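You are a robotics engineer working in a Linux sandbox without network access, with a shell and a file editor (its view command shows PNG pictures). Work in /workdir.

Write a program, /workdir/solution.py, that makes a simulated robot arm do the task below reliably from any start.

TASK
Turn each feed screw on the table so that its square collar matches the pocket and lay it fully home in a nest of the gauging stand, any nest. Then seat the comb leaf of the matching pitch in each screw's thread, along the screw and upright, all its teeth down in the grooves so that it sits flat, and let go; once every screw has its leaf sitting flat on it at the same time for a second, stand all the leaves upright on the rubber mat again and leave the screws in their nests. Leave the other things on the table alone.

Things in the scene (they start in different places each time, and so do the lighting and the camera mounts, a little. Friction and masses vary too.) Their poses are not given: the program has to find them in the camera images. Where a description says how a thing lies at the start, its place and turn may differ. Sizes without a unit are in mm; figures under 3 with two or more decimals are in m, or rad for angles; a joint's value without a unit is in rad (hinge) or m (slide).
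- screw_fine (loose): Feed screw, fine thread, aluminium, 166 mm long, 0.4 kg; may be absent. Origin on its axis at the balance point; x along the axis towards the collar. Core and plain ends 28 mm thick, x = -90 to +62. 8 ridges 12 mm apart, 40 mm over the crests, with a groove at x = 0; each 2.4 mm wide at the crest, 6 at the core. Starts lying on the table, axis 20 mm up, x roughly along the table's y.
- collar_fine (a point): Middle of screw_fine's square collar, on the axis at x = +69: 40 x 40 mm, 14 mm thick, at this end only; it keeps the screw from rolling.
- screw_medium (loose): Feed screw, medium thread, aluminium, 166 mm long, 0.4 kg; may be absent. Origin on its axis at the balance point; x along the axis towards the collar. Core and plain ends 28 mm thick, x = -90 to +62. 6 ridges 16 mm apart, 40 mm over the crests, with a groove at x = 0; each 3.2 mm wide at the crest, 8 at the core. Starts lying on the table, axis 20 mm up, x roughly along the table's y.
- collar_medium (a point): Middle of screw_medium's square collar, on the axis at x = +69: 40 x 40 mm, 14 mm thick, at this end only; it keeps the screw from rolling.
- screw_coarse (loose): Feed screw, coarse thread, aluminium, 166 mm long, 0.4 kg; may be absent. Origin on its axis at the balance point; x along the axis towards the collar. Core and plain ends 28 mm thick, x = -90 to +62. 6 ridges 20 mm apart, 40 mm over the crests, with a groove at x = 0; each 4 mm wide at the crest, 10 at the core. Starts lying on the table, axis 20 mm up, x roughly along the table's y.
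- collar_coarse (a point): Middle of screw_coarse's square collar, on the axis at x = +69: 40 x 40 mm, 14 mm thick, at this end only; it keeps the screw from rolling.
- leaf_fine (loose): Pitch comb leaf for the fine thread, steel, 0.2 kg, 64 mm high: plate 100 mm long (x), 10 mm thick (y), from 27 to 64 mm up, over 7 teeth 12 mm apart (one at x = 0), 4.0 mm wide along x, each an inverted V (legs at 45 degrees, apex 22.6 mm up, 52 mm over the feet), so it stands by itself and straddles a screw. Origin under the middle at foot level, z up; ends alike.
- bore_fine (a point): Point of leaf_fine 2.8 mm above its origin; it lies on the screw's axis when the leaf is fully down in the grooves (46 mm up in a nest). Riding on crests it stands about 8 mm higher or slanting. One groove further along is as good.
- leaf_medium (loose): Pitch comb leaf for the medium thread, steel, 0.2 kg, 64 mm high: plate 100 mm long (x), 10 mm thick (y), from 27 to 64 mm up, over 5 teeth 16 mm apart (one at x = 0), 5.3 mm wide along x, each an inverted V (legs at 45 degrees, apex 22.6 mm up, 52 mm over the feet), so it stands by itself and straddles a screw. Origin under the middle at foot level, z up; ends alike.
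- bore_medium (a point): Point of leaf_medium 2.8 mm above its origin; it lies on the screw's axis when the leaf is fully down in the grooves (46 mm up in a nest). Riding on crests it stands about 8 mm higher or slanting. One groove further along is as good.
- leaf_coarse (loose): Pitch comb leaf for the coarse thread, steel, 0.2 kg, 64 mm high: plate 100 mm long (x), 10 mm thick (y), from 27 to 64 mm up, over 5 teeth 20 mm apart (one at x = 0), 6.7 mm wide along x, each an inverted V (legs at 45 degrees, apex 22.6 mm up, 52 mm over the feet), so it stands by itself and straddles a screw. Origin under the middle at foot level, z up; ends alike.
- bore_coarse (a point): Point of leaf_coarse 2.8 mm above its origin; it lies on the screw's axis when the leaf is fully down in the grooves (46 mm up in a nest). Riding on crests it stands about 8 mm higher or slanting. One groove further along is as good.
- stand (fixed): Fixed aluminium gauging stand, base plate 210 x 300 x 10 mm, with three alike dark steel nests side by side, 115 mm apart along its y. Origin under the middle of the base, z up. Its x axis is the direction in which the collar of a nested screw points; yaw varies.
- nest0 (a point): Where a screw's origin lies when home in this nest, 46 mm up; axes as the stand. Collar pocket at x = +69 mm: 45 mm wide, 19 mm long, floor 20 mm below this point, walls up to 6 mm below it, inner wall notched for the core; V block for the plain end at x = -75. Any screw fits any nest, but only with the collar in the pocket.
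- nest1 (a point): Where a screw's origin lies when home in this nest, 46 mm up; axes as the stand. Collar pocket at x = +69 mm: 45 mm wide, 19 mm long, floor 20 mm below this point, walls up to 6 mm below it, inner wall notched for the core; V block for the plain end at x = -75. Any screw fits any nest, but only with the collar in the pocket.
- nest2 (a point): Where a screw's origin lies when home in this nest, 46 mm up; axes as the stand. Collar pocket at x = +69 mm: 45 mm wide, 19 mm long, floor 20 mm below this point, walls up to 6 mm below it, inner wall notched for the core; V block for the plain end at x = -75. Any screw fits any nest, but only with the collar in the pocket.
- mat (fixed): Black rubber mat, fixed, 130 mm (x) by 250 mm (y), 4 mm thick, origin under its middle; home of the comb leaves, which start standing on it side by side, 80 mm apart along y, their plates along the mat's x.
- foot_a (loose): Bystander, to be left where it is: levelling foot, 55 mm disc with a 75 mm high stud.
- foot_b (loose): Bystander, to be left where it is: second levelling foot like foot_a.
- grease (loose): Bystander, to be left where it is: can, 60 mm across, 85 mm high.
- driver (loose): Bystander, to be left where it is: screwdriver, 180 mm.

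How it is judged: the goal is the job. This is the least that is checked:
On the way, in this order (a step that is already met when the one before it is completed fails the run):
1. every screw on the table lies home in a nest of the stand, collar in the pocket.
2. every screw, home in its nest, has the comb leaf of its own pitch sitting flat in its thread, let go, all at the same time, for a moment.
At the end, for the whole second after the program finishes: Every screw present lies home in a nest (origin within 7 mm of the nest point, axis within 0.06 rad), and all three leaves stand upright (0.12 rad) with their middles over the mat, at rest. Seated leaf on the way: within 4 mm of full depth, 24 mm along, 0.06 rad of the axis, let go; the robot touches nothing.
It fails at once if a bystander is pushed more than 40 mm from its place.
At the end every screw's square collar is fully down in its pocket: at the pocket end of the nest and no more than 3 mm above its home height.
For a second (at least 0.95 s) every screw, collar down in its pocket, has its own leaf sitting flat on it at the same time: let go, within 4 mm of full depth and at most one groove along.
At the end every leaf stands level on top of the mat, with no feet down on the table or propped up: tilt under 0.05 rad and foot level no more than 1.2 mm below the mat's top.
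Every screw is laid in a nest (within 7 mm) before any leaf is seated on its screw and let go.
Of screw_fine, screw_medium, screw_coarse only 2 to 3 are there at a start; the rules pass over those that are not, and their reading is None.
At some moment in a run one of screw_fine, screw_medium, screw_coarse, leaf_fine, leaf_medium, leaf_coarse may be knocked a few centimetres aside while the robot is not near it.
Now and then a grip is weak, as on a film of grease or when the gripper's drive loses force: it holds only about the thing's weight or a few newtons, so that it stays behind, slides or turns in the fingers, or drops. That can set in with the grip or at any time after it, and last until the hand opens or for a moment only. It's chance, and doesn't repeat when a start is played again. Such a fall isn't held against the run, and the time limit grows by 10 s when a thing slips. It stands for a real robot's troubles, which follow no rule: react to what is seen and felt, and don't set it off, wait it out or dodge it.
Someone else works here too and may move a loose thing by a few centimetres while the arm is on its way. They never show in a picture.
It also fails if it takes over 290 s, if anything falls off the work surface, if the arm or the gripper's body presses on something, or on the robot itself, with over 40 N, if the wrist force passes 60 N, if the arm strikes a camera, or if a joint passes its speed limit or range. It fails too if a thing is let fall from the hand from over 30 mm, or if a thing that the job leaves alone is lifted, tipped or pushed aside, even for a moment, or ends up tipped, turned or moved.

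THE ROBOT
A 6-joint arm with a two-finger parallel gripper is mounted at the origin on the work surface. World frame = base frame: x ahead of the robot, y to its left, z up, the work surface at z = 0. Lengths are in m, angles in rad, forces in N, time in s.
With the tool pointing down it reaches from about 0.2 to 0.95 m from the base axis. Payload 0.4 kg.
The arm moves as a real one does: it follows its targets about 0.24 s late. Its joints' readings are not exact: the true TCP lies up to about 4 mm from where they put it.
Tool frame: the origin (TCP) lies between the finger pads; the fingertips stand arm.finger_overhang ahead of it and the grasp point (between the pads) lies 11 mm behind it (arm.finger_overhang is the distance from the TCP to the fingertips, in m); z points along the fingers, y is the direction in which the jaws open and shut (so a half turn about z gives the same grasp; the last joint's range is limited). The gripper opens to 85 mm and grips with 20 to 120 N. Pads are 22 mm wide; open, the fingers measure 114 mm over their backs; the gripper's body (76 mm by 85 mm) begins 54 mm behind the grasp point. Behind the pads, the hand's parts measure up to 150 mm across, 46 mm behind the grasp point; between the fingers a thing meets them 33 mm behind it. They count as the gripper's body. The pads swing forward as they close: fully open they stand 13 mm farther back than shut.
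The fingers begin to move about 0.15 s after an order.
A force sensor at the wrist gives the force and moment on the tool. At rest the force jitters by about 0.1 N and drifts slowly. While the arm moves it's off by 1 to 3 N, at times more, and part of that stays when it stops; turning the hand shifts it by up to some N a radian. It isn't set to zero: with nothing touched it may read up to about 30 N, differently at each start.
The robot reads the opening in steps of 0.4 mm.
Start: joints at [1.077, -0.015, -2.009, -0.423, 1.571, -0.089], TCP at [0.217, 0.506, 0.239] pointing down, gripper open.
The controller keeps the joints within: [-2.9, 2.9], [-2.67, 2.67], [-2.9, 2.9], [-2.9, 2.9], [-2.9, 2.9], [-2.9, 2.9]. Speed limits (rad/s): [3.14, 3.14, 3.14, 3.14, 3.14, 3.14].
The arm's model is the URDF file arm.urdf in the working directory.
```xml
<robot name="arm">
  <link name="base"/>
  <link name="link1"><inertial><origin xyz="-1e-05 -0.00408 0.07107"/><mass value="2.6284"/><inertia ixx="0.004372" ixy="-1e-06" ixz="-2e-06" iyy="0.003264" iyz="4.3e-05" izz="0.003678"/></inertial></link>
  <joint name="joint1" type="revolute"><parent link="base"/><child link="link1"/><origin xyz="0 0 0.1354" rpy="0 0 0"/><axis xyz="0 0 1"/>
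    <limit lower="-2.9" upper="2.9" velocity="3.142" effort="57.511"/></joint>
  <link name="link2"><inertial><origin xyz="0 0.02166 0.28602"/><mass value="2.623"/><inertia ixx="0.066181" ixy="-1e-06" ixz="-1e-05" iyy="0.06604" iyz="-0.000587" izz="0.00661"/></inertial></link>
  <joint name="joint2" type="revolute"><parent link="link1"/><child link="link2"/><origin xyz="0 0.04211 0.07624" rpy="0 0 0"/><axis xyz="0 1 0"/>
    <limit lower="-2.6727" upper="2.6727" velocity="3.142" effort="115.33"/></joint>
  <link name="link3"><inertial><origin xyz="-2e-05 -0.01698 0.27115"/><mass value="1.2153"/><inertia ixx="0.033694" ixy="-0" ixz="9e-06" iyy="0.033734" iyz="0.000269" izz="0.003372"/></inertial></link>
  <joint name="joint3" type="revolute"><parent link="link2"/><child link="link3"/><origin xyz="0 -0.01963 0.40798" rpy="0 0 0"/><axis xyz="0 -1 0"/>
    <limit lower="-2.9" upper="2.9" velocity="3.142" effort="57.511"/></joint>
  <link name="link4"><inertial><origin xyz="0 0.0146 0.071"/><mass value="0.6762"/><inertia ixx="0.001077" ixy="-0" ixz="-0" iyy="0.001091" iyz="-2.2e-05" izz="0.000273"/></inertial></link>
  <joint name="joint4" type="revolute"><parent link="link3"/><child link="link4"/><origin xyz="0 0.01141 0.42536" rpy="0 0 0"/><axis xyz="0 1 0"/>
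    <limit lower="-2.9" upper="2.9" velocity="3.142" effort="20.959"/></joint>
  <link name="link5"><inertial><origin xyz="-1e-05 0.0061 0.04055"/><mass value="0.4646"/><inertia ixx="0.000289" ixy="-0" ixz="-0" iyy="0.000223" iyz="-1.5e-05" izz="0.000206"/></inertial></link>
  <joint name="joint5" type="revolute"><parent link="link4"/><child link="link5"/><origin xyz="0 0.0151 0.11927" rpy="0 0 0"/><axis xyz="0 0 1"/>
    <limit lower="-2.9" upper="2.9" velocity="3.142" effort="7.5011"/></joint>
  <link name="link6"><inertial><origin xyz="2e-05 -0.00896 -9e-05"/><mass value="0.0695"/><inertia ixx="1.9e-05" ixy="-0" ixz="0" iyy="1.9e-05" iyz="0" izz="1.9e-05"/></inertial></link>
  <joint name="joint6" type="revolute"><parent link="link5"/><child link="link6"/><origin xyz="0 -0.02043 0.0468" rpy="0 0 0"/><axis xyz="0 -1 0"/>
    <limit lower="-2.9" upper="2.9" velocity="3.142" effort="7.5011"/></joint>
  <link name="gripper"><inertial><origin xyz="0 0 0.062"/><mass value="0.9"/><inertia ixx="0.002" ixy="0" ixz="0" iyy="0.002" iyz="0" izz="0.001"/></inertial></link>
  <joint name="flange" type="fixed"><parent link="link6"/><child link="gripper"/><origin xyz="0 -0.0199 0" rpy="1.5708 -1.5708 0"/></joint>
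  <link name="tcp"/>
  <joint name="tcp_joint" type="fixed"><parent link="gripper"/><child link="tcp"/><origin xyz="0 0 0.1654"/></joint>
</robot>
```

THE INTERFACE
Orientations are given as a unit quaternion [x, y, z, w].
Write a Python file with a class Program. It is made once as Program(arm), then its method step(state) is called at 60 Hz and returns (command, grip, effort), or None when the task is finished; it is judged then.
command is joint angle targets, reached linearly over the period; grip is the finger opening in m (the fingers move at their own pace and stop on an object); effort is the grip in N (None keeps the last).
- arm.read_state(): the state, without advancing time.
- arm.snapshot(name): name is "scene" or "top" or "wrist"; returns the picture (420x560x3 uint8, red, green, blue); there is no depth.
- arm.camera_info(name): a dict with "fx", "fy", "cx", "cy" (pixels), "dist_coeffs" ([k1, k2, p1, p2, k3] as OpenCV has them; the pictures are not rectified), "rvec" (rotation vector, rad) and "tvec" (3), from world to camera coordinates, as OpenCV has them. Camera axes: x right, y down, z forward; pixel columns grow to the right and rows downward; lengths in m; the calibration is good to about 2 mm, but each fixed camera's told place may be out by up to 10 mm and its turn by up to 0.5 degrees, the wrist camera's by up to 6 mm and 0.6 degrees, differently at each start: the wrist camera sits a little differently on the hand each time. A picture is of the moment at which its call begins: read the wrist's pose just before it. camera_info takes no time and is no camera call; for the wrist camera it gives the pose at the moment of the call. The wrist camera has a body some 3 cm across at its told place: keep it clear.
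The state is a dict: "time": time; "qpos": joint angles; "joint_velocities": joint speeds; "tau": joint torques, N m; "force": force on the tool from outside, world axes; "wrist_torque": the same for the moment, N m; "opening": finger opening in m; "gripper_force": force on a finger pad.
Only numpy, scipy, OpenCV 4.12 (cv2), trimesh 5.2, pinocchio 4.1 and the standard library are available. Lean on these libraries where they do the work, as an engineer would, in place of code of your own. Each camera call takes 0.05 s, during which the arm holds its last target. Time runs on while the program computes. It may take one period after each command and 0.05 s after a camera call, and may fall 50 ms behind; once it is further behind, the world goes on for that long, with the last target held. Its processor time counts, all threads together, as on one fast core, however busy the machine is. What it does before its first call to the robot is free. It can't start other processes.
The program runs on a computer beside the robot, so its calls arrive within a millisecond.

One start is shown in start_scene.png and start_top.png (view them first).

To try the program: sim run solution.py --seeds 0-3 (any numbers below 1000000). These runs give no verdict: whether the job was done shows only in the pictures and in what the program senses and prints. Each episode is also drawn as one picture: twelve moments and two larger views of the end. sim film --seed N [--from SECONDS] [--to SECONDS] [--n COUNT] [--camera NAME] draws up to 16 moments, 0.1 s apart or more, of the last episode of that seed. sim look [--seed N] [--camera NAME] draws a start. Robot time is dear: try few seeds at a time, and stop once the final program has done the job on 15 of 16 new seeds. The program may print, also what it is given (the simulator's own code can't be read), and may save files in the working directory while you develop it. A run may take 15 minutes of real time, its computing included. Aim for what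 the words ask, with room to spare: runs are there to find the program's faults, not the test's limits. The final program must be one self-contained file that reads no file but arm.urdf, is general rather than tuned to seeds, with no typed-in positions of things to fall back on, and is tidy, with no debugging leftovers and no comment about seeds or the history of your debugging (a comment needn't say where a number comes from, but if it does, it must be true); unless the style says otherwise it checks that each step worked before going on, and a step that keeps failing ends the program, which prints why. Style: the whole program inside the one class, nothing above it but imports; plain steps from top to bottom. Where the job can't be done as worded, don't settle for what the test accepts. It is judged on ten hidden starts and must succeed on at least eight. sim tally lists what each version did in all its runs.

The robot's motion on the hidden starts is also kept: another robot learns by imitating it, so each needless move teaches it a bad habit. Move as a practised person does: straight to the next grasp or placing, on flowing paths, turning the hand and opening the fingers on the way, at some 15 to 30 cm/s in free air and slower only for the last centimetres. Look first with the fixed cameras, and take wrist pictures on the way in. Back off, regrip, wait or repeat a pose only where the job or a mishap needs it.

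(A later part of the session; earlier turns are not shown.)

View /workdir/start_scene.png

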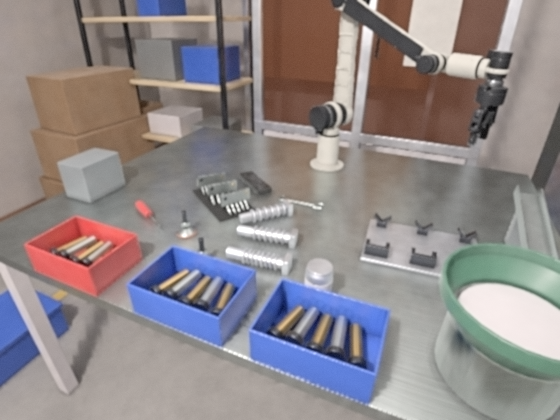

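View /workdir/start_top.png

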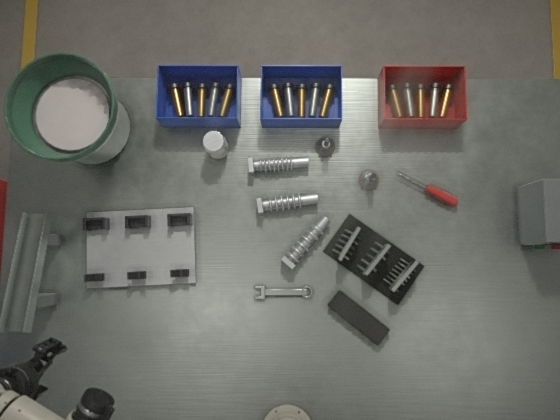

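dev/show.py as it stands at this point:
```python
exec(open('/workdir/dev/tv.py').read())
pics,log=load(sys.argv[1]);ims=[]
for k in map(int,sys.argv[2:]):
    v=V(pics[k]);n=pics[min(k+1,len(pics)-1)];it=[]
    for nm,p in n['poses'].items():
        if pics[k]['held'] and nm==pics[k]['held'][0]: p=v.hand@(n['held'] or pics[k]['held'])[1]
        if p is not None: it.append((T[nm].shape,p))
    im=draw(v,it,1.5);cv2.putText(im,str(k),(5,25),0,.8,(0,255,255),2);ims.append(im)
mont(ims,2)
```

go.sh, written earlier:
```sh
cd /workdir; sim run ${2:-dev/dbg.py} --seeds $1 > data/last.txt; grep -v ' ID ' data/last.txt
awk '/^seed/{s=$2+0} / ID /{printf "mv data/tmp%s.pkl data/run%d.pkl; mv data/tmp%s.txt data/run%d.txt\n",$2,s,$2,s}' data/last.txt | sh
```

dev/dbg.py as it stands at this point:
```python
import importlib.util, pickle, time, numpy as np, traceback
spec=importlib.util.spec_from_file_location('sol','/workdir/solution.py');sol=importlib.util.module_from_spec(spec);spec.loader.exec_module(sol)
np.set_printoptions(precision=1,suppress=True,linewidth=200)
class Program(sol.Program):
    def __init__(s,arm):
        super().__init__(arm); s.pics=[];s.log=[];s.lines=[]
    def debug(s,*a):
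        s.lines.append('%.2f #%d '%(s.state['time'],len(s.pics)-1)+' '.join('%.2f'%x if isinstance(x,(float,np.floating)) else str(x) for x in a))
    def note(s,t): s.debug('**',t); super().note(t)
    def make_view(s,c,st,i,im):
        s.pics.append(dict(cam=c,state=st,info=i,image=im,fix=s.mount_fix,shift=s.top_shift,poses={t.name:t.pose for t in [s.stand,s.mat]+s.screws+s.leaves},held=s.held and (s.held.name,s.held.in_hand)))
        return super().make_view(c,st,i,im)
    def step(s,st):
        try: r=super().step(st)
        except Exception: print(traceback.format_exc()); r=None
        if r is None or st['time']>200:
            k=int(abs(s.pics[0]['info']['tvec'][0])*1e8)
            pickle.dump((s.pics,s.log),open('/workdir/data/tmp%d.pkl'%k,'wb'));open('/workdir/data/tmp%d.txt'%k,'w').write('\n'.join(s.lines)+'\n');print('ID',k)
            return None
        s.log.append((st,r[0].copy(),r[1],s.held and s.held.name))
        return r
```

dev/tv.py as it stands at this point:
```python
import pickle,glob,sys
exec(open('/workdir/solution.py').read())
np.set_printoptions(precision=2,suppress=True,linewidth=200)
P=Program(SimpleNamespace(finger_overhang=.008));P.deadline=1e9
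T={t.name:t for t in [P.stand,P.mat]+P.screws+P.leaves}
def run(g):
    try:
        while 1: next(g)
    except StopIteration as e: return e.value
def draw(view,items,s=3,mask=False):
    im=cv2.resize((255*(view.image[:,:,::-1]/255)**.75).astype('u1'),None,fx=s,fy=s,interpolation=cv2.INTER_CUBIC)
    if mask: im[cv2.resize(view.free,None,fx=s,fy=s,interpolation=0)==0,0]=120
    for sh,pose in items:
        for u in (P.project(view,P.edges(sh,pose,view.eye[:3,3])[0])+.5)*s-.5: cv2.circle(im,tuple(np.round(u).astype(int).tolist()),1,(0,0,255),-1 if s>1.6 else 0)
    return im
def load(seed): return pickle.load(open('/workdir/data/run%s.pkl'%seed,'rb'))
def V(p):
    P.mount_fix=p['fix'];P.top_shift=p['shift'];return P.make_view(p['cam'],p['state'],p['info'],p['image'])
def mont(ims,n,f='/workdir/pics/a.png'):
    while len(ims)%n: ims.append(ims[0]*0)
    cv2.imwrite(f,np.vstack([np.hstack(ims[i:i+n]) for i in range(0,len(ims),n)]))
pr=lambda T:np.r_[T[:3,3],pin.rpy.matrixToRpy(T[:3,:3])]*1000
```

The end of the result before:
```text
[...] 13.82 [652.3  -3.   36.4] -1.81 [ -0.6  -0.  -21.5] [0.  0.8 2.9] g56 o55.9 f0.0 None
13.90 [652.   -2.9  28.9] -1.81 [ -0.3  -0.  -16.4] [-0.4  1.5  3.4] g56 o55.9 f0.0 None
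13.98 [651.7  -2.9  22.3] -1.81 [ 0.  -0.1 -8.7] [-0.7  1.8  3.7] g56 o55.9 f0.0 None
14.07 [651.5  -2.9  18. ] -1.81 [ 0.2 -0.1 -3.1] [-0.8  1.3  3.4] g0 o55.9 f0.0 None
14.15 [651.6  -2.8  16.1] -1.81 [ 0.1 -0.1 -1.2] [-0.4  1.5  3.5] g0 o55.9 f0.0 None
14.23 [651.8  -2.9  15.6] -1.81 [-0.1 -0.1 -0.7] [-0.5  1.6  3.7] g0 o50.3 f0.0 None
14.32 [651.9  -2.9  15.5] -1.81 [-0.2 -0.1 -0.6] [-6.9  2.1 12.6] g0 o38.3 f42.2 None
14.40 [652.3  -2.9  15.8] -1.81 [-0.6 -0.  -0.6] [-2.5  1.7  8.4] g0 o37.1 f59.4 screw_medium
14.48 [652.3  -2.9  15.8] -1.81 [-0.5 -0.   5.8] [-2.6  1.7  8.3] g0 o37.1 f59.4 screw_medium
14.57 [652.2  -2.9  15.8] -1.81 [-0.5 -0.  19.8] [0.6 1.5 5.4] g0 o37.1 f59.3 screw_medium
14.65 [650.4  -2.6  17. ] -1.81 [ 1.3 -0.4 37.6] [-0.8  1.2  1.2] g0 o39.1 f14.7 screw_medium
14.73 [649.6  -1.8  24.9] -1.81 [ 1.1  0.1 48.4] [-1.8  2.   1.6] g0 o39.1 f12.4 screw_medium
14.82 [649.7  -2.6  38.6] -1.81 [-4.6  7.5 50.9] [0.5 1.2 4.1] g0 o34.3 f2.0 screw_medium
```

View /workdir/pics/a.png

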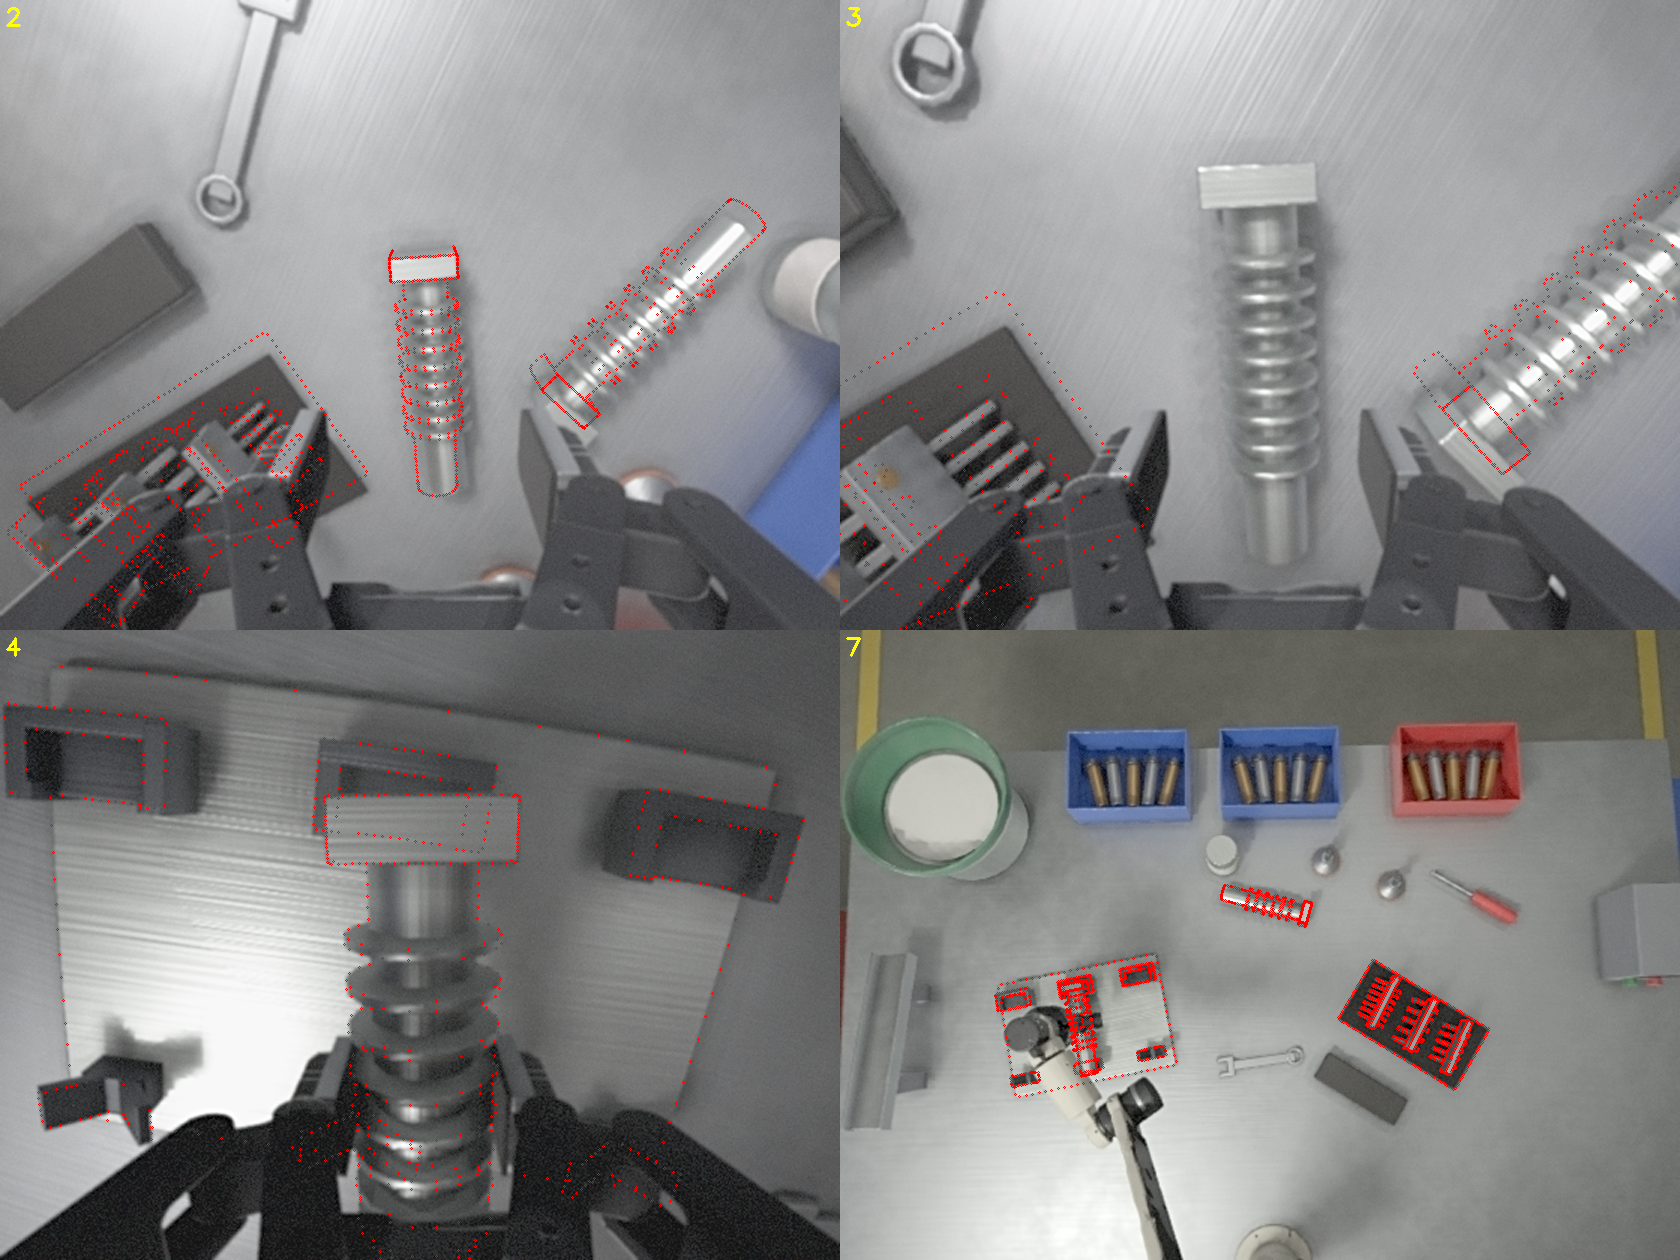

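```bash
cd /workdir; cat > dev/ed.py <<'E'
import re
F='/workdir/solution.py'
s=open(F).read()
def rep(a,b,n=1):
    global s
    assert s.count(a)>=1,a
    assert n==0 or s.count(a)==1,('many',a)
    s=s.replace(a,b)
def fn(name,new):
    global s
    m=re.search(r'(    @staticmethod\n)?    def %s\(.*?(?=\n    (def |@|# ---)|\Z)'%name,s,re.S); assert m,name
    s=s[:m.start()]+(new.strip('\n')+'\n' if new else '')+s[m.end()+(0 if new else 1):]
def save(): open(F,'w').write(s)
E
cat > dev/e1.py <<'E'
exec(open('/workdir/dev/ed.py').read())
rep("self.deadline = time.process_time() + 0.007","self.deadline = time.process_time() + (0.008 if self.strokes else 0.03)")
rep("        self.top_shift = np.zeros(3)\n","")
rep("view.eye = self.frame(*self.top_shift) @ eye","view.eye = eye\n            self.mask_arm(view, state[\"qpos\"])")
rep("    def blank(self",'''    def mask_arm(self, view, joints):
        spine = [self.tool_pose(joints)[:3, 3]] + [self.data.oMi[k].translation for k in range(6, 1, -1)]
        cube = np.array(list(itertools.product((-0.05, 0.05), (-0.05, 0.05), (0,))))
        for a, b in itertools.pairwise(spine):
            self.blank(view, np.vstack([a + cube, b + cube]))

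    def blank(self''')
rep("lost=False, failures=0, **facts)","lost=False,\n                               failures=0, from_top=None, **facts)")
fn('work','''
    def work(self, gauging):
        while chore := self.next_chore(gauging):
            thing, place = chore
            if thing.failures >= self.TRIES:
                raise RuntimeError(f"{thing.name} could not be brought to its place in {self.TRIES} tries")
            if thing.lost:
                yield from self.recover(thing)
            elif (yield from self.pick(thing, place)) and (yield from self.put(thing, place)):
                if self.is_at(thing, place):
                    thing.failures = 0
                else:
                    self.mishap(thing, "did not end up in its place")
''')
rep('''            yield from self.pause(self.time_left() + 0.9)
            yield from self.survey()
''','''            yield from self.pause(self.time_left() + 0.9)
            yield from self.survey(self.picture("top"), self.picture("wrist"))
''')
rep('''        yield from self.let_go(thing)
        return True
''','''        top = yield from self.let_go(thing)
        yield from self.survey(top, None)
        yield from self.pause(self.time_left() - 0.3)
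        yield from self.survey(None, self.picture("wrist"), thing)
        return True
''')
fn('let_go','''
    def let_go(self, thing):
        """Open the fingers and start to rise. Returns a top picture taken while they open."""
        self.held, self.grip = None, thing.gap
        yield
        top = self.picture("top")
        for _ in range(60):
            yield
            if self.state["opening"] > thing.width:
                break
        self.move(self.up(thing.top - thing.grasp + 0.03), self.LIFT_SPEED, 0.35)
        return top
''')
rep('''        x, _, z, yaw, _, roll = self.coordinates(self.DOWN @ np.linalg.inv(self.hand) @ pose @ self.DOWN, 0.0)
        thing.in_hand = self.DOWN @ self.frame(x, 0, z, np.pi * round(yaw / np.pi), 0, roll * thing.screw)
''','''        x, _, z, yaw, pitch, roll = self.coordinates(self.DOWN @ np.linalg.inv(self.hand) @ pose @ self.DOWN, 0.0)
        thing.in_hand = self.DOWN @ self.frame(x, 0, z, np.pi * round(yaw / np.pi), pitch, roll * thing.screw)
''')
rep("yield from self.pause(arrival - self.clock - 0.2)","yield from self.pause(arrival - self.clock - 0.3)",0)
rep("np.arange(max(times[-1] - 0.3 - fall / 3, 0), times[-1], 0.05)","np.arange(max(times[-1] - fall - 0.05, 0), times[-1], 0.05)")
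fn('recover','''
    def recover(self, thing):
        """Find a thing that slipped or was knocked: from where the hand is, then from higher up."""
        self.grip = max(self.grip, thing.gap)
        yield from self.pause(max(self.time_left(), 0.5))
        if (yield from self.spot(self.picture("wrist"), thing, 0.03, least=0.55)):
            return
        for height, extent in ((0.18, 0.1), (0.28, 0.18)):
            yaw = self.goal()[3]
            self.travel(np.r_[self.apply(self.frame(*thing.pose[:2, 3], height, yaw), np.array([-0.02, 0, 0])), yaw, 0, 0])
            yield from self.come_within(0.02, 0.05)
            self.grip = 0.085
            yield from self.pause(max(self.time_left(), 0.4))
            if (yield from self.hunt(self.picture("wrist"), thing, extent)):
                return
        raise RuntimeError(f"{thing.name} cannot be found")
''')
rep("covers=(), spread=LEVEL):","covers=(), spread=LEVEL, least=0.4):")
rep("if found.score < 0.4 or found.share < 0.2:","if found.score < least or found.share < 0.2:")
fn('keep','''
    def hunt(self, view, thing, extent):
        """Find the thing in a wrist picture, however it has come to lie."""
        x, y = thing.pose[:2, 3]
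        lies = ([(z, 0) for z in (0.02, 0.032, 0.046, 0.06)] if thing.screw else
                [(0.002, 0), (0.026, 1.9), (0.012, 0), (0.038, 1.9), (0.043, 0), (0.045, 1.0)])
        fits = []
        for z, roll in lies:
            yaws = np.arange(0, 2 * np.pi if thing.screw or roll else np.pi, 0.09)
            options = yield from self.search(view, thing.shape, self.frame(x, y, z, roll=roll), (extent, extent), yaws, 0.002, 3)
            for option in options:
                if self.rhythm(view, thing.shape, option.pose) > 0.2:
                    fits.append((yield from self.loose_fit(view, thing, option.pose)))
                    self.debug("hunt", z, roll, option.score, 1000 * self.coordinates(fits[-1].pose @ self.DOWN, 0), fits[-1].score, fits[-1].share, self.rhythm(view, thing.shape, fits[-1].pose))
            fits = [found for found in fits if found.share > 0.4 and self.rhythm(view, thing.shape, found.pose) > 0.3]
            if any(found.score > 0.65 for found in fits):
                break
        found = max(fits, key=lambda found: found.score, default=None)
        if found is None or found.score < 0.4:
            return False
        self.keep(thing, found.pose)
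        return True

    def loose_fit(self, view, thing, pose):
        """The best fit from several tilts, for a thing that may not lie level."""
        fits = [(yield from self.fit(view, thing.shape, pose, self.LEVEL, widths=(3.5, 2.0, 1.2, 1.0)))]
        fits[0].score *= 1.08
        for pitch, roll in ((0, 0), (0.2, 0), (-0.2, 0), (0, 0.4), (0, -0.4)):
            fits.append((yield from self.fit(view, thing.shape, pose @ self.frame(pitch=pitch, roll=roll), self.LOOSE,
                                             widths=(5.0, 3.5, 2.0, 1.2, 1.0))))
        return max(fits, key=lambda found: found.score)

    def keep(self, thing, pose):
        """Take a wrist sighting. Those of the stand and the mat also show how far the top camera is out."""
        thing.pose, thing.near, thing.lost = pose, True, False
        for other in [self.stand, self.mat, *self.screws, *self.leaves]:
            if not other.near:
                other.pose = self.frame(*self.top_error(other.pose)) @ other.from_top

    def top_error(self, pose):
        """The shift from where the top camera puts a thing near this pose to where the arm finds it."""
        known = [fixture for fixture in (self.stand, self.mat) if fixture.near]
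        weights = [1 / (np.linalg.norm(fixture.pose[:2, 3] - pose[:2, 3]) + 0.02) ** 2 for fixture in known]
        shifts = [(fixture.pose - fixture.from_top)[:3, 3] for fixture in known]
        return np.average(shifts, 0, weights) if known else np.zeros(3)
''')
fn('survey','''
    def survey(self, top, wrist, released=None):
        """Check that the things in sight are still where they were left."""
        for thing in self.screws + self.leaves:
            if thing.lost or (thing.screw and np.linalg.norm(thing.pose[:2, 3] - thing.mate.pose[:2, 3]) < 0.025):
                continue
            if wrist and (thing is released or (not released and self.in_sight(wrist, thing, thing.pose) > 0.6)):
                thing.lost = not (yield from self.spot(wrist, thing, 0.015))
            elif top:
                yield from self.check_from_top(top, thing)

    def in_sight(self, view, thing, pose):
        edge = self.profiles(view, thing.shape, pose, 0, ())
        return edge.share if edge else 0.0

    def check_from_top(self, view, thing):
        error = self.frame(*self.top_error(thing.pose))
        expected = np.linalg.inv(error) @ thing.pose
        if self.in_sight(view, thing, expected) < 0.9:
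            return
        here, = yield from self.search(view, thing.shape, expected, (0.007, 0.007), (-0.05, 0, 0.05), 0.002)
        options = yield from self.search(view, thing.shape, expected, (0.06, 0.06), np.arange(-4, 5) * 0.1, 0.002, 3)
        options = [option for option in options if self.rhythm(view, thing.shape, option.pose) > 0.35]
        self.debug("top", thing.name, here.score, self.rhythm(view, thing.shape, here.pose), 1000 * self.difference(expected, here.pose)[:2],
                   *[x for o in options[:1] for x in (o.score, 1000 * self.difference(expected, o.pose))])
        if options and options[0].score > 1.3 * here.score:
            self.note(f"{thing.name} has been moved")
            thing.from_top, thing.near = options[0].pose, False
            thing.pose = error @ thing.from_top
        elif self.rhythm(view, thing.shape, here.pose) < 0.2 and not options:
            self.note(f"{thing.name} is not where it was")
            thing.lost = True
''')
rep("leaf.pose = (yield from self.fit(top, leaf.shape, found.pose, self.FAR, widths=(1.2, 0.8))).pose",
"found = yield from self.fit(top, leaf.shape, found.pose, self.FAR, widths=(1.2, 0.8))\n            leaf.pose = leaf.from_top = found.pose")
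rep("            screw.pose = pose\n","            screw.pose = screw.from_top = pose\n")
rep("+ self.posts)","+ [post + self.top_error(self.frame(*post[0])) for post in self.posts])")
rep("(1, 0.02, 0.006, 0.06, 0.06, 0.35)","(1, 0.02, 0.012, 0.06, 0.06, 0.35)")
rep("if rhythm > 0.42 and end.score > 0.17:","if rhythm > 0.42 and rhythm * end.score > 0.1:")
rep('''        self.debug("pads", 1000 * self.difference(view.hand, best.pose), best.score)
''','''        self.debug("pads", 1000 * self.difference(view.hand, best.pose), best.score)
        view.eye = view.hand @ self.mount_fix @ np.linalg.inv(view.hand) @ view.eye
        self.mask_hand(view, self.state["opening"])
        yield from self.spot(view, self.stand, 0.03, least=0.6)
''')
rep("if abs(self.state[\"opening\"] - thing.width) > 0.006:","if not -0.007 < self.state[\"opening\"] - thing.width < 0.003:")
save()
E
python3 dev/e1.py; sed -i 's/shift=s.top_shift,//' dev/dbg.py; sed -i "s/P.top_shift=p\['shift'\];//" dev/tv.py; sh dev/go.sh 1-2; cat data/run1.txt
```

```text
seed 1: ran (60.54 s, 0.16 s of it while the program computed)
  peaks (forces smoothed over 0.04 s; joint_speed as a share of its limit): {'wrist_N': 41.6, 'joint_speed': 0.57}; upsets: ['leaf_fine knocked at 42.7 s']
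  printed:
    0.5 s: found screw_fine, screw_medium
    34.9 s: leaf_fine has been moved
    36.5 s: every screw has its leaf sitting flat on it
    37.6 s: leaf_medium has been moved
    43.5 s: leaf_fine has been moved
    47.0 s: leaf_fine is not where it was
    53.4 s: leaf_fine is not square between the fingers
    57.5 s: leaf_fine is hemmed in: the hand met something
    59.2 s: leaf_fine is hemmed in: the hand met something
    Stopped: leaf_fine could not be brought to its place in 5 tries
seed 2: ran (51.82 s, 0.1 s of it while the program computed)
  peaks (forces smoothed over 0.04 s; joint_speed as a share of its limit): {'wrist_N': 13.69, 'joint_speed': 0.68}; upsets: ['screw_medium was moved 19 mm at 2.4 s']
  printed:
    0.4 s: found screw_medium, screw_coarse
    33.9 s: every screw has its leaf sitting flat on it
    34.7 s: leaf_coarse has been moved
    50.4 s: done: the screws are in their nests and the leaves stand on the mat
seed 1 drawn, picture: /workdir/pics/film_60_1.png
seed 2 drawn, picture: /workdir/pics/film_60_2.png
2 run
0.25 #0 screw? screw_fine [531.6 -71.2] 0.39 0.82
0.27 #0 screw? screw_medium [646.7   8.1] 0.39 0.56
0.28 #0 screw? screw_medium [ 681.3 -319.7] 0.11 0.17
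0.35 #0 screw? screw_coarse [ 680.4 -319.3] 0.13 0.30
0.37 #0 screw? screw_coarse [722.6  83.4] 0.17 0.38
0.38 #0 screw? screw_coarse [ 676.1 -305.2] 0.08 0.17
0.48 #1 pads [-1.1 -2.5 -2.7  2.4 -1.7 -2.3] 1.18
0.48 #1 spot stand 0.03 [  4.7 -12.1  -2.3  -5.5  -7.7  -1.8] 0.84 0.36 z -3.00 0
0.48 #1 ** found screw_fine, screw_medium
3.13 #2 spot screw_fine 0.06 [-2.2 -4.7 -0.5 -4.2  9.1 63.5] 0.60 0.95 z 17.04 0.87
3.53 #3 spot screw_fine 0.02 [ 0.2 -0.1 -0.  -3.7 13.2 -2. ] 0.59 1.00 z 16.99 0.81
6.62 #4 grip screw_fine [-0.5  0.   0.6  0.6 15.   1. ] 0.52 0.69
6.62 #4 spot stand 0.03 [-0.1  0.9  1.4  9.  -2.8 -0.1] 0.85 0.57 z -1.64 0
7.02 #5 grip screw_fine [-0.1 -0.1  0.1 -0.1 12.5  1.8] 0.59 0.69
7.02 #5 spot stand 0.00 [-0.1 -0.2 -0.6 -2.1 -6.7  0.2] 0.85 0.59 z -2.20 0
8.25 #5 down screw_fine [ 0.7 -0.2  0.9  0.5 -1.4  1.7]
8.45 #6 top screw_medium 0.42 0.56 [-0.  0.] 0.42 [-0.  0.  0. -0.  0.  0.]
8.48 #6 top leaf_fine 0.57 0.86 [0. 0.] 0.57 [ 0.  0.  0.  0. -0.  0.]
8.52 #6 top leaf_medium 0.72 0.87 [0. 0.] 0.72 [ 0.  0.  0.  0. -0.  0.]
8.55 #6 top leaf_coarse 0.65 0.84 [-0.  0.] 0.65 [-0.  0.  0. -0. -0. -0.]
8.88 #7 spot screw_fine 0.01 [ 0.8  0.1 -0.2  0.  23.4 -1.6] 0.72 0.85 z 44.46 0.65
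10.60 #8 spot screw_medium 0.06 [ 1.3 -1.  -0.3  2.6 12.2 47.3] 0.65 0.95 z 18.22 0.60
10.97 #9 spot screw_medium 0.02 [-0.2 -0.1 -0.2  2.3  2.  -2.1] 0.63 1.00 z 18.03 0.72
13.60 #10 grip screw_medium [-0.8 -0.1 -0.3  1.1 21.   1.9] 0.53 0.71
13.60 #10 spot stand 0.03 [ 0.6 -0.4  0.4 -0.7 -3.2 -0.2] 0.84 0.33 z -1.76 0
14.02 #11 grip screw_medium [ 0.1 -0.1  0.1  0.9  2.9 -2.4] 0.60 0.71
14.02 #11 spot stand 0.00 [-0.3  0.5 -0.4  8.3  7.2  5.3] 0.82 0.34 z -2.12 0
15.43 #11 down screw_medium [ 0.3  0.1  1.2 -0.3 -1.4  0.4]
15.63 #12 top screw_fine 0.40 0.76 [0. 0.] 0.40 [ 0.  0. -0. -0.  0. -0.]
15.67 #12 top leaf_fine 0.56 0.85 [0. 0.] 0.56 [ 0.  0.  0.  0. -0.  0.]
15.70 #12 top leaf_medium 0.70 0.88 [0. 0.] 0.70 [ 0.  0.  0.  0. -0.  0.]
15.73 #12 top leaf_coarse 0.65 0.85 [-0.  0.] 0.65 [-0.  0.  0. -0. -0. -0.]
16.02 #13 spot screw_medium 0.01 [ 0.6  0.2  0.1 -1.4 15.7  1.2] 0.67 0.83 z 44.21 0.53
17.82 #14 spot leaf_fine 0.06 [-2.6  0.7  0.6 -6.3 -4.2  5.8] 1.09 1.00 z 1.92 0.93
18.13 #15 spot leaf_fine 0.02 [-0.2 -0.   1.2  3.8  5.2  0.8] 0.99 1.00 z 3.07 0.94
21.52 #16 grip leaf_fine [  0.4  -0.2  -2.8  -0.  -11.5   3.2] 0.60 0.51
21.52 #16 spot stand 0.01 [-0.2 -0.2  0.  -7.1 -2.3 -4.6] 0.82 0.66 z -2.11 0
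21.58 #16 spot screw_fine 0.00 [-0.2  0.3 -0.3 -0.3  1.9  1.6] 0.63 0.85 z 44.19 0.85
21.92 #17 grip leaf_fine [ 0.1 -0.   1.2  2.5 -0.1  1.8] 0.58 0.51
21.92 #17 spot screw_fine 0.00 [ 0.1 -0.2  0.2  0.6 -0.6  0.6] 0.72 0.57 z 44.36 0.25
23.17 #17 down leaf_fine [ 0.3 -0.1 -0.5 -0.6 -1.2 -0.1]
23.35 #18 top screw_medium 0.40 0.75 [-0.7 -3.9] 0.37 [-0.  0. -0. -0.  0. -0.]
23.38 #18 top leaf_medium 0.72 0.88 [0. 0.] 0.72 [ 0.  0.  0.  0. -0.  0.]
23.42 #18 top leaf_coarse 0.66 0.84 [-0.  0.] 0.66 [-0.  0.  0. -0. -0. -0.]
23.73 #19 spot leaf_fine 0.01 [-0.8  0.4 -1.3 -3.6  2.3 -9.6] 0.49 0.80 z 39.74 0.76
26.40 #20 spot leaf_medium 0.06 [-3.4  2.9  1.3 -2.8 -2.  -3. ] 1.09 1.00 z 2.66 0.84
26.77 #21 spot leaf_medium 0.02 [-0.4  0.   1.2  1.7  4.8 -0.1] 1.09 1.00 z 3.81 0.85
30.23 #22 grip leaf_medium [ 0.7  0.2 -3.4  6.  -7.   3.7] 0.74 0.52
30.23 #22 spot stand 0.01 [ 0.5 -0.1 -0.3 -0.4  1.9  1.4] 0.65 0.48 z -2.37 0
30.23 #22 spot screw_medium 0.00 [-0.1 -0.   0.3 -1.1 -0.6  0.7] 0.64 0.89 z 44.50 0.77
30.63 #23 grip leaf_medium [ 0.2 -0.3 -2.2 -2.5 -4.6  1.5] 0.52 0.53
30.63 #23 spot screw_medium 0.00 [ 0.1  0.1  0.3  0.4 -0.2  0.1] 0.77 0.62 z 44.76 0.28
31.93 #23 down leaf_medium [ 0.4 -0.1 -1.9 -1.3 -1.5  1.4]
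32.10 #24 top leaf_coarse 0.65 0.80 [-0.  0.] 0.65 [-0.  0.  0. -0. -0. -0.]
32.48 #25 spot leaf_medium 0.01 [15.4 -0.  -1.6 -6.3 -1.2 -7. ] 0.44 0.94 z 38.51 0.45
33.78 #27 spot leaf_fine 0.01 [  2.    5.8  -6.7  -7.2 -10.8   7.2] 0.70 0.94 z 32.98 0.17
33.80 #27 spot leaf_medium 0.01 [-15.3   0.1   2.   -0.2  -0.8  -1.3] 0.67 0.97 z 40.46 0.71
33.80 #27 top leaf_coarse 0.65 0.83 [-0.  0.] 0.65 [-0.  0.  0. -0. -0. -0.]
34.45 #28 spot leaf_fine 0.06 [-22.5  -3.9   1.7  -1.6   2.5   3.8] 0.64 0.59 z 34.48 0.76
34.93 #29 spot leaf_fine 0.02 [ 12.4  -2.3  -1.5  -0.8  -3.3 -18.3] 0.50 0.98 z 33.14 0.42
34.93 #29 ** leaf_fine has been moved
35.30 #30 spot leaf_fine 0.06 [ 0.5  0.1  1.3  3.  -4.7  5.7] 0.51 0.97 z 34.44 0.45
35.45 #31 spot leaf_fine 0.02 [ 8.5 -0.1  5.9 -4.6  1.9  6. ] 0.52 0.96 z 40.47 0.75
36.48 #33 spot leaf_fine 0.01 [ 0.1  0.1  0.5  3.3 -0.9 -0.8] 0.67 0.97 z 40.94 0.78
36.50 #33 spot leaf_medium 0.01 [-0.7 -0.5  1.1 -7.   4.6  0.2] 0.74 0.90 z 41.53 0.79
36.52 #33 top leaf_coarse 0.66 0.81 [-0.  0.] 0.66 [-0.  0.  0. -0. -0. -0.]
36.52 #33 ** every screw has its leaf sitting flat on it
37.13 #34 spot leaf_medium 0.06 [  6.2  -9.7   1.9 -11.1   9.8   7.7] 0.42 0.87 z 43.53 0.62
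37.58 #35 spot leaf_medium 0.02 [-5.3 10.  -2.7 14.2 -4.3 -5.2] 0.79 0.98 z 40.62 0.73
37.58 #35 ** leaf_medium has been moved
37.95 #36 spot leaf_medium 0.06 [-0.6  0.6 -1.9  8.9 -3.  -5.5] 0.75 0.95 z 38.72 0.74
38.05 #37 spot leaf_medium 0.02 [-0.2  0.3 -2.5  3.9 -1.7  3. ] 0.74 0.96 z 36.25 0.70
41.65 #38 grip leaf_medium [ 0.5 -0.1  4.7 -1.  -4.7  1.3] 0.84 0.48
41.65 #38 spot mat 0.03 [-3.2  2.9 -1.  -1.   4.6 -1.1] 1.46 0.95 z -3.82 0
42.17 #39 grip leaf_medium [ 0.8  0.1  2.1  1.2 -6.1 -0.6] 1.09 0.48
43.28 #39 down leaf_medium [-0.3 -0.2  3.7  2.2 -8.   0.4]
43.45 #40 top screw_medium 0.42 0.77 [-0.7 -3.9] 0.40 [0. 0. 0. 0. 0. 0.]
43.47 #40 top leaf_fine 0.12 0.76 [ 5.2 -5. ] 0.22 [-17.1  64.    1.    4.3  -3.6 299.9]
43.47 #40 ** leaf_fine has been moved
43.48 #40 top leaf_coarse 0.66 0.88 [0. 0.] 0.66 [ 0.  0. -0. -0. -0. -0.]
43.77 #41 spot leaf_medium 0.01 [ 0.8 -0.1 -0.4  2.2 -6.1 -1.4] 1.11 0.78 z 3.38 0.82
46.68 #42 spot leaf_fine 0.06 [  40.3  -57.8   -7.9   -0.2    0.1 -156.3] 0.28 1.00 z 34.33 0.33
46.97 #43 spot leaf_fine 0.02 [  9.9 -18.3  -4.8 -24.   -2.7 -21.9] 0.29 1.00 z 36.44 0.40
46.97 #43 ** leaf_fine is not where it was
47.60 #44 spot leaf_fine 0.03 [ 27.2   0.9  -5.3  15.5  -2.6 -35.7] 0.28 1.00 z 36.05 0.18
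48.70 #45 hunt 0.03 1.90 0.34 [  422.    392.5    45.6 -2716.6     3.6  2387.3] 0.74 1.00 0.16
48.80 #45 hunt 0.04 1.90 0.36 [  421.8   392.4    47.1 -2717.5    10.1  2387.8] 0.71 1.00 0.15
48.85 #45 hunt 0.04 0 0.19 [477.  354.2  39.9 181.7 -41.6 950.2] 0.40 1.00 0.26
48.90 #45 hunt 0.04 1.00 0.35 [475.2 357.4  46.4 172.1  17.6 999. ] 0.43 1.00 0.23
50.05 #46 hunt 0.03 1.90 0.35 [  420.6   392.2    42.3 -2713.6    44.7  2371. ] 0.77 1.00 0.20
50.13 #46 hunt 0.01 0 0.25 [ 426.5  404.6   44.7  423.8  223.1 -643.7] 0.49 1.00 0.35
50.17 #46 hunt 0.01 0 0.20 [ 411.8  391.5   -1.6  432.5 -150.7 -920.3] 0.45 1.00 0.13
50.25 #46 hunt 0.04 1.90 0.35 [  421.9   392.7    46.1 -2716.9     5.2  2386.9] 0.76 1.00 0.23
50.37 #46 hunt 0.04 0 0.23 [ 420.5  398.1   31.7  419.3  -28.6 -790.5] 0.54 1.00 0.46
50.48 #46 hunt 0.04 1.00 0.32 [  421.7   395.5    26.2 -2715.7    28.1   908.8] 0.56 1.00 0.43
50.87 #47 spot leaf_fine 0.06 [ -0.7  -2.8  -2.   -1.5  18.7 -17.3] 0.60 1.00 z 22.78 0.34
52.30 #48 spot leaf_fine 0.02 [ -1.   -5.7  -2.9   5.1 -23.5  40.7] 0.60 0.91 z 16.54 0.44
53.43 #48 ** leaf_fine is not square between the fingers
54.28 #50 spot leaf_fine 0.03 [  1.7   4.3  -1.4   6.5 -26.9  18.9] 0.47 0.80 z 19.10 0.44
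55.47 #51 hunt 0.03 1.90 0.36 [  432.1   392.9    23.2 -2712.8   -78.3  2344.5] 0.64 1.00 0.18
55.52 #51 hunt 0.01 0 0.22 [412.9 412.6  10.3 426.    7.3  20.2] 0.48 1.00 0.20
55.55 #51 hunt 0.01 0 0.21 [ 450.3  430.5    6.6  407.5 -380.6   40.9] 0.46 1.00 0.07
55.62 #51 hunt 0.04 1.90 0.38 [  426.2   384.     34.4 -2706.4   -36.8  1901.5] 0.66 1.00 0.39
55.98 #52 spot leaf_fine 0.06 [  0.6  -2.7   1.1  -6.8 -20.4 -11.1] 0.60 1.00 z 31.48 0.33
56.87 #53 spot leaf_fine 0.02 [ 1.5 -3.  -0.1 -1.  -0.1 -2.3] 0.75 0.77 z 28.71 0.48
57.45 #53 ** leaf_fine is hemmed in: the hand met something
58.03 #54 spot leaf_fine 0.03 [  3.6  -0.2  -6.5  -6.6 -14.3 -12.4] 0.76 0.61 z 30.69 0.31
58.52 #55 spot leaf_fine 0.06 [ 1.5 -3.1  0.8 -3.  -6.1 24.4] 0.73 0.72 z 27.49 0.38
58.58 #56 spot leaf_fine 0.02 [-0.5  0.4 -0.2  1.4  8.9 -3.5] 0.75 0.73 z 27.95 0.40
59.18 #56 ** leaf_fine is hemmed in: the hand met something
```

View /workdir/pics/film_60_1.png

```bash
cd /workdir; python3 dev/show.py 1 17 19 25 27 38 45
```

View /workdir/pics/a.png

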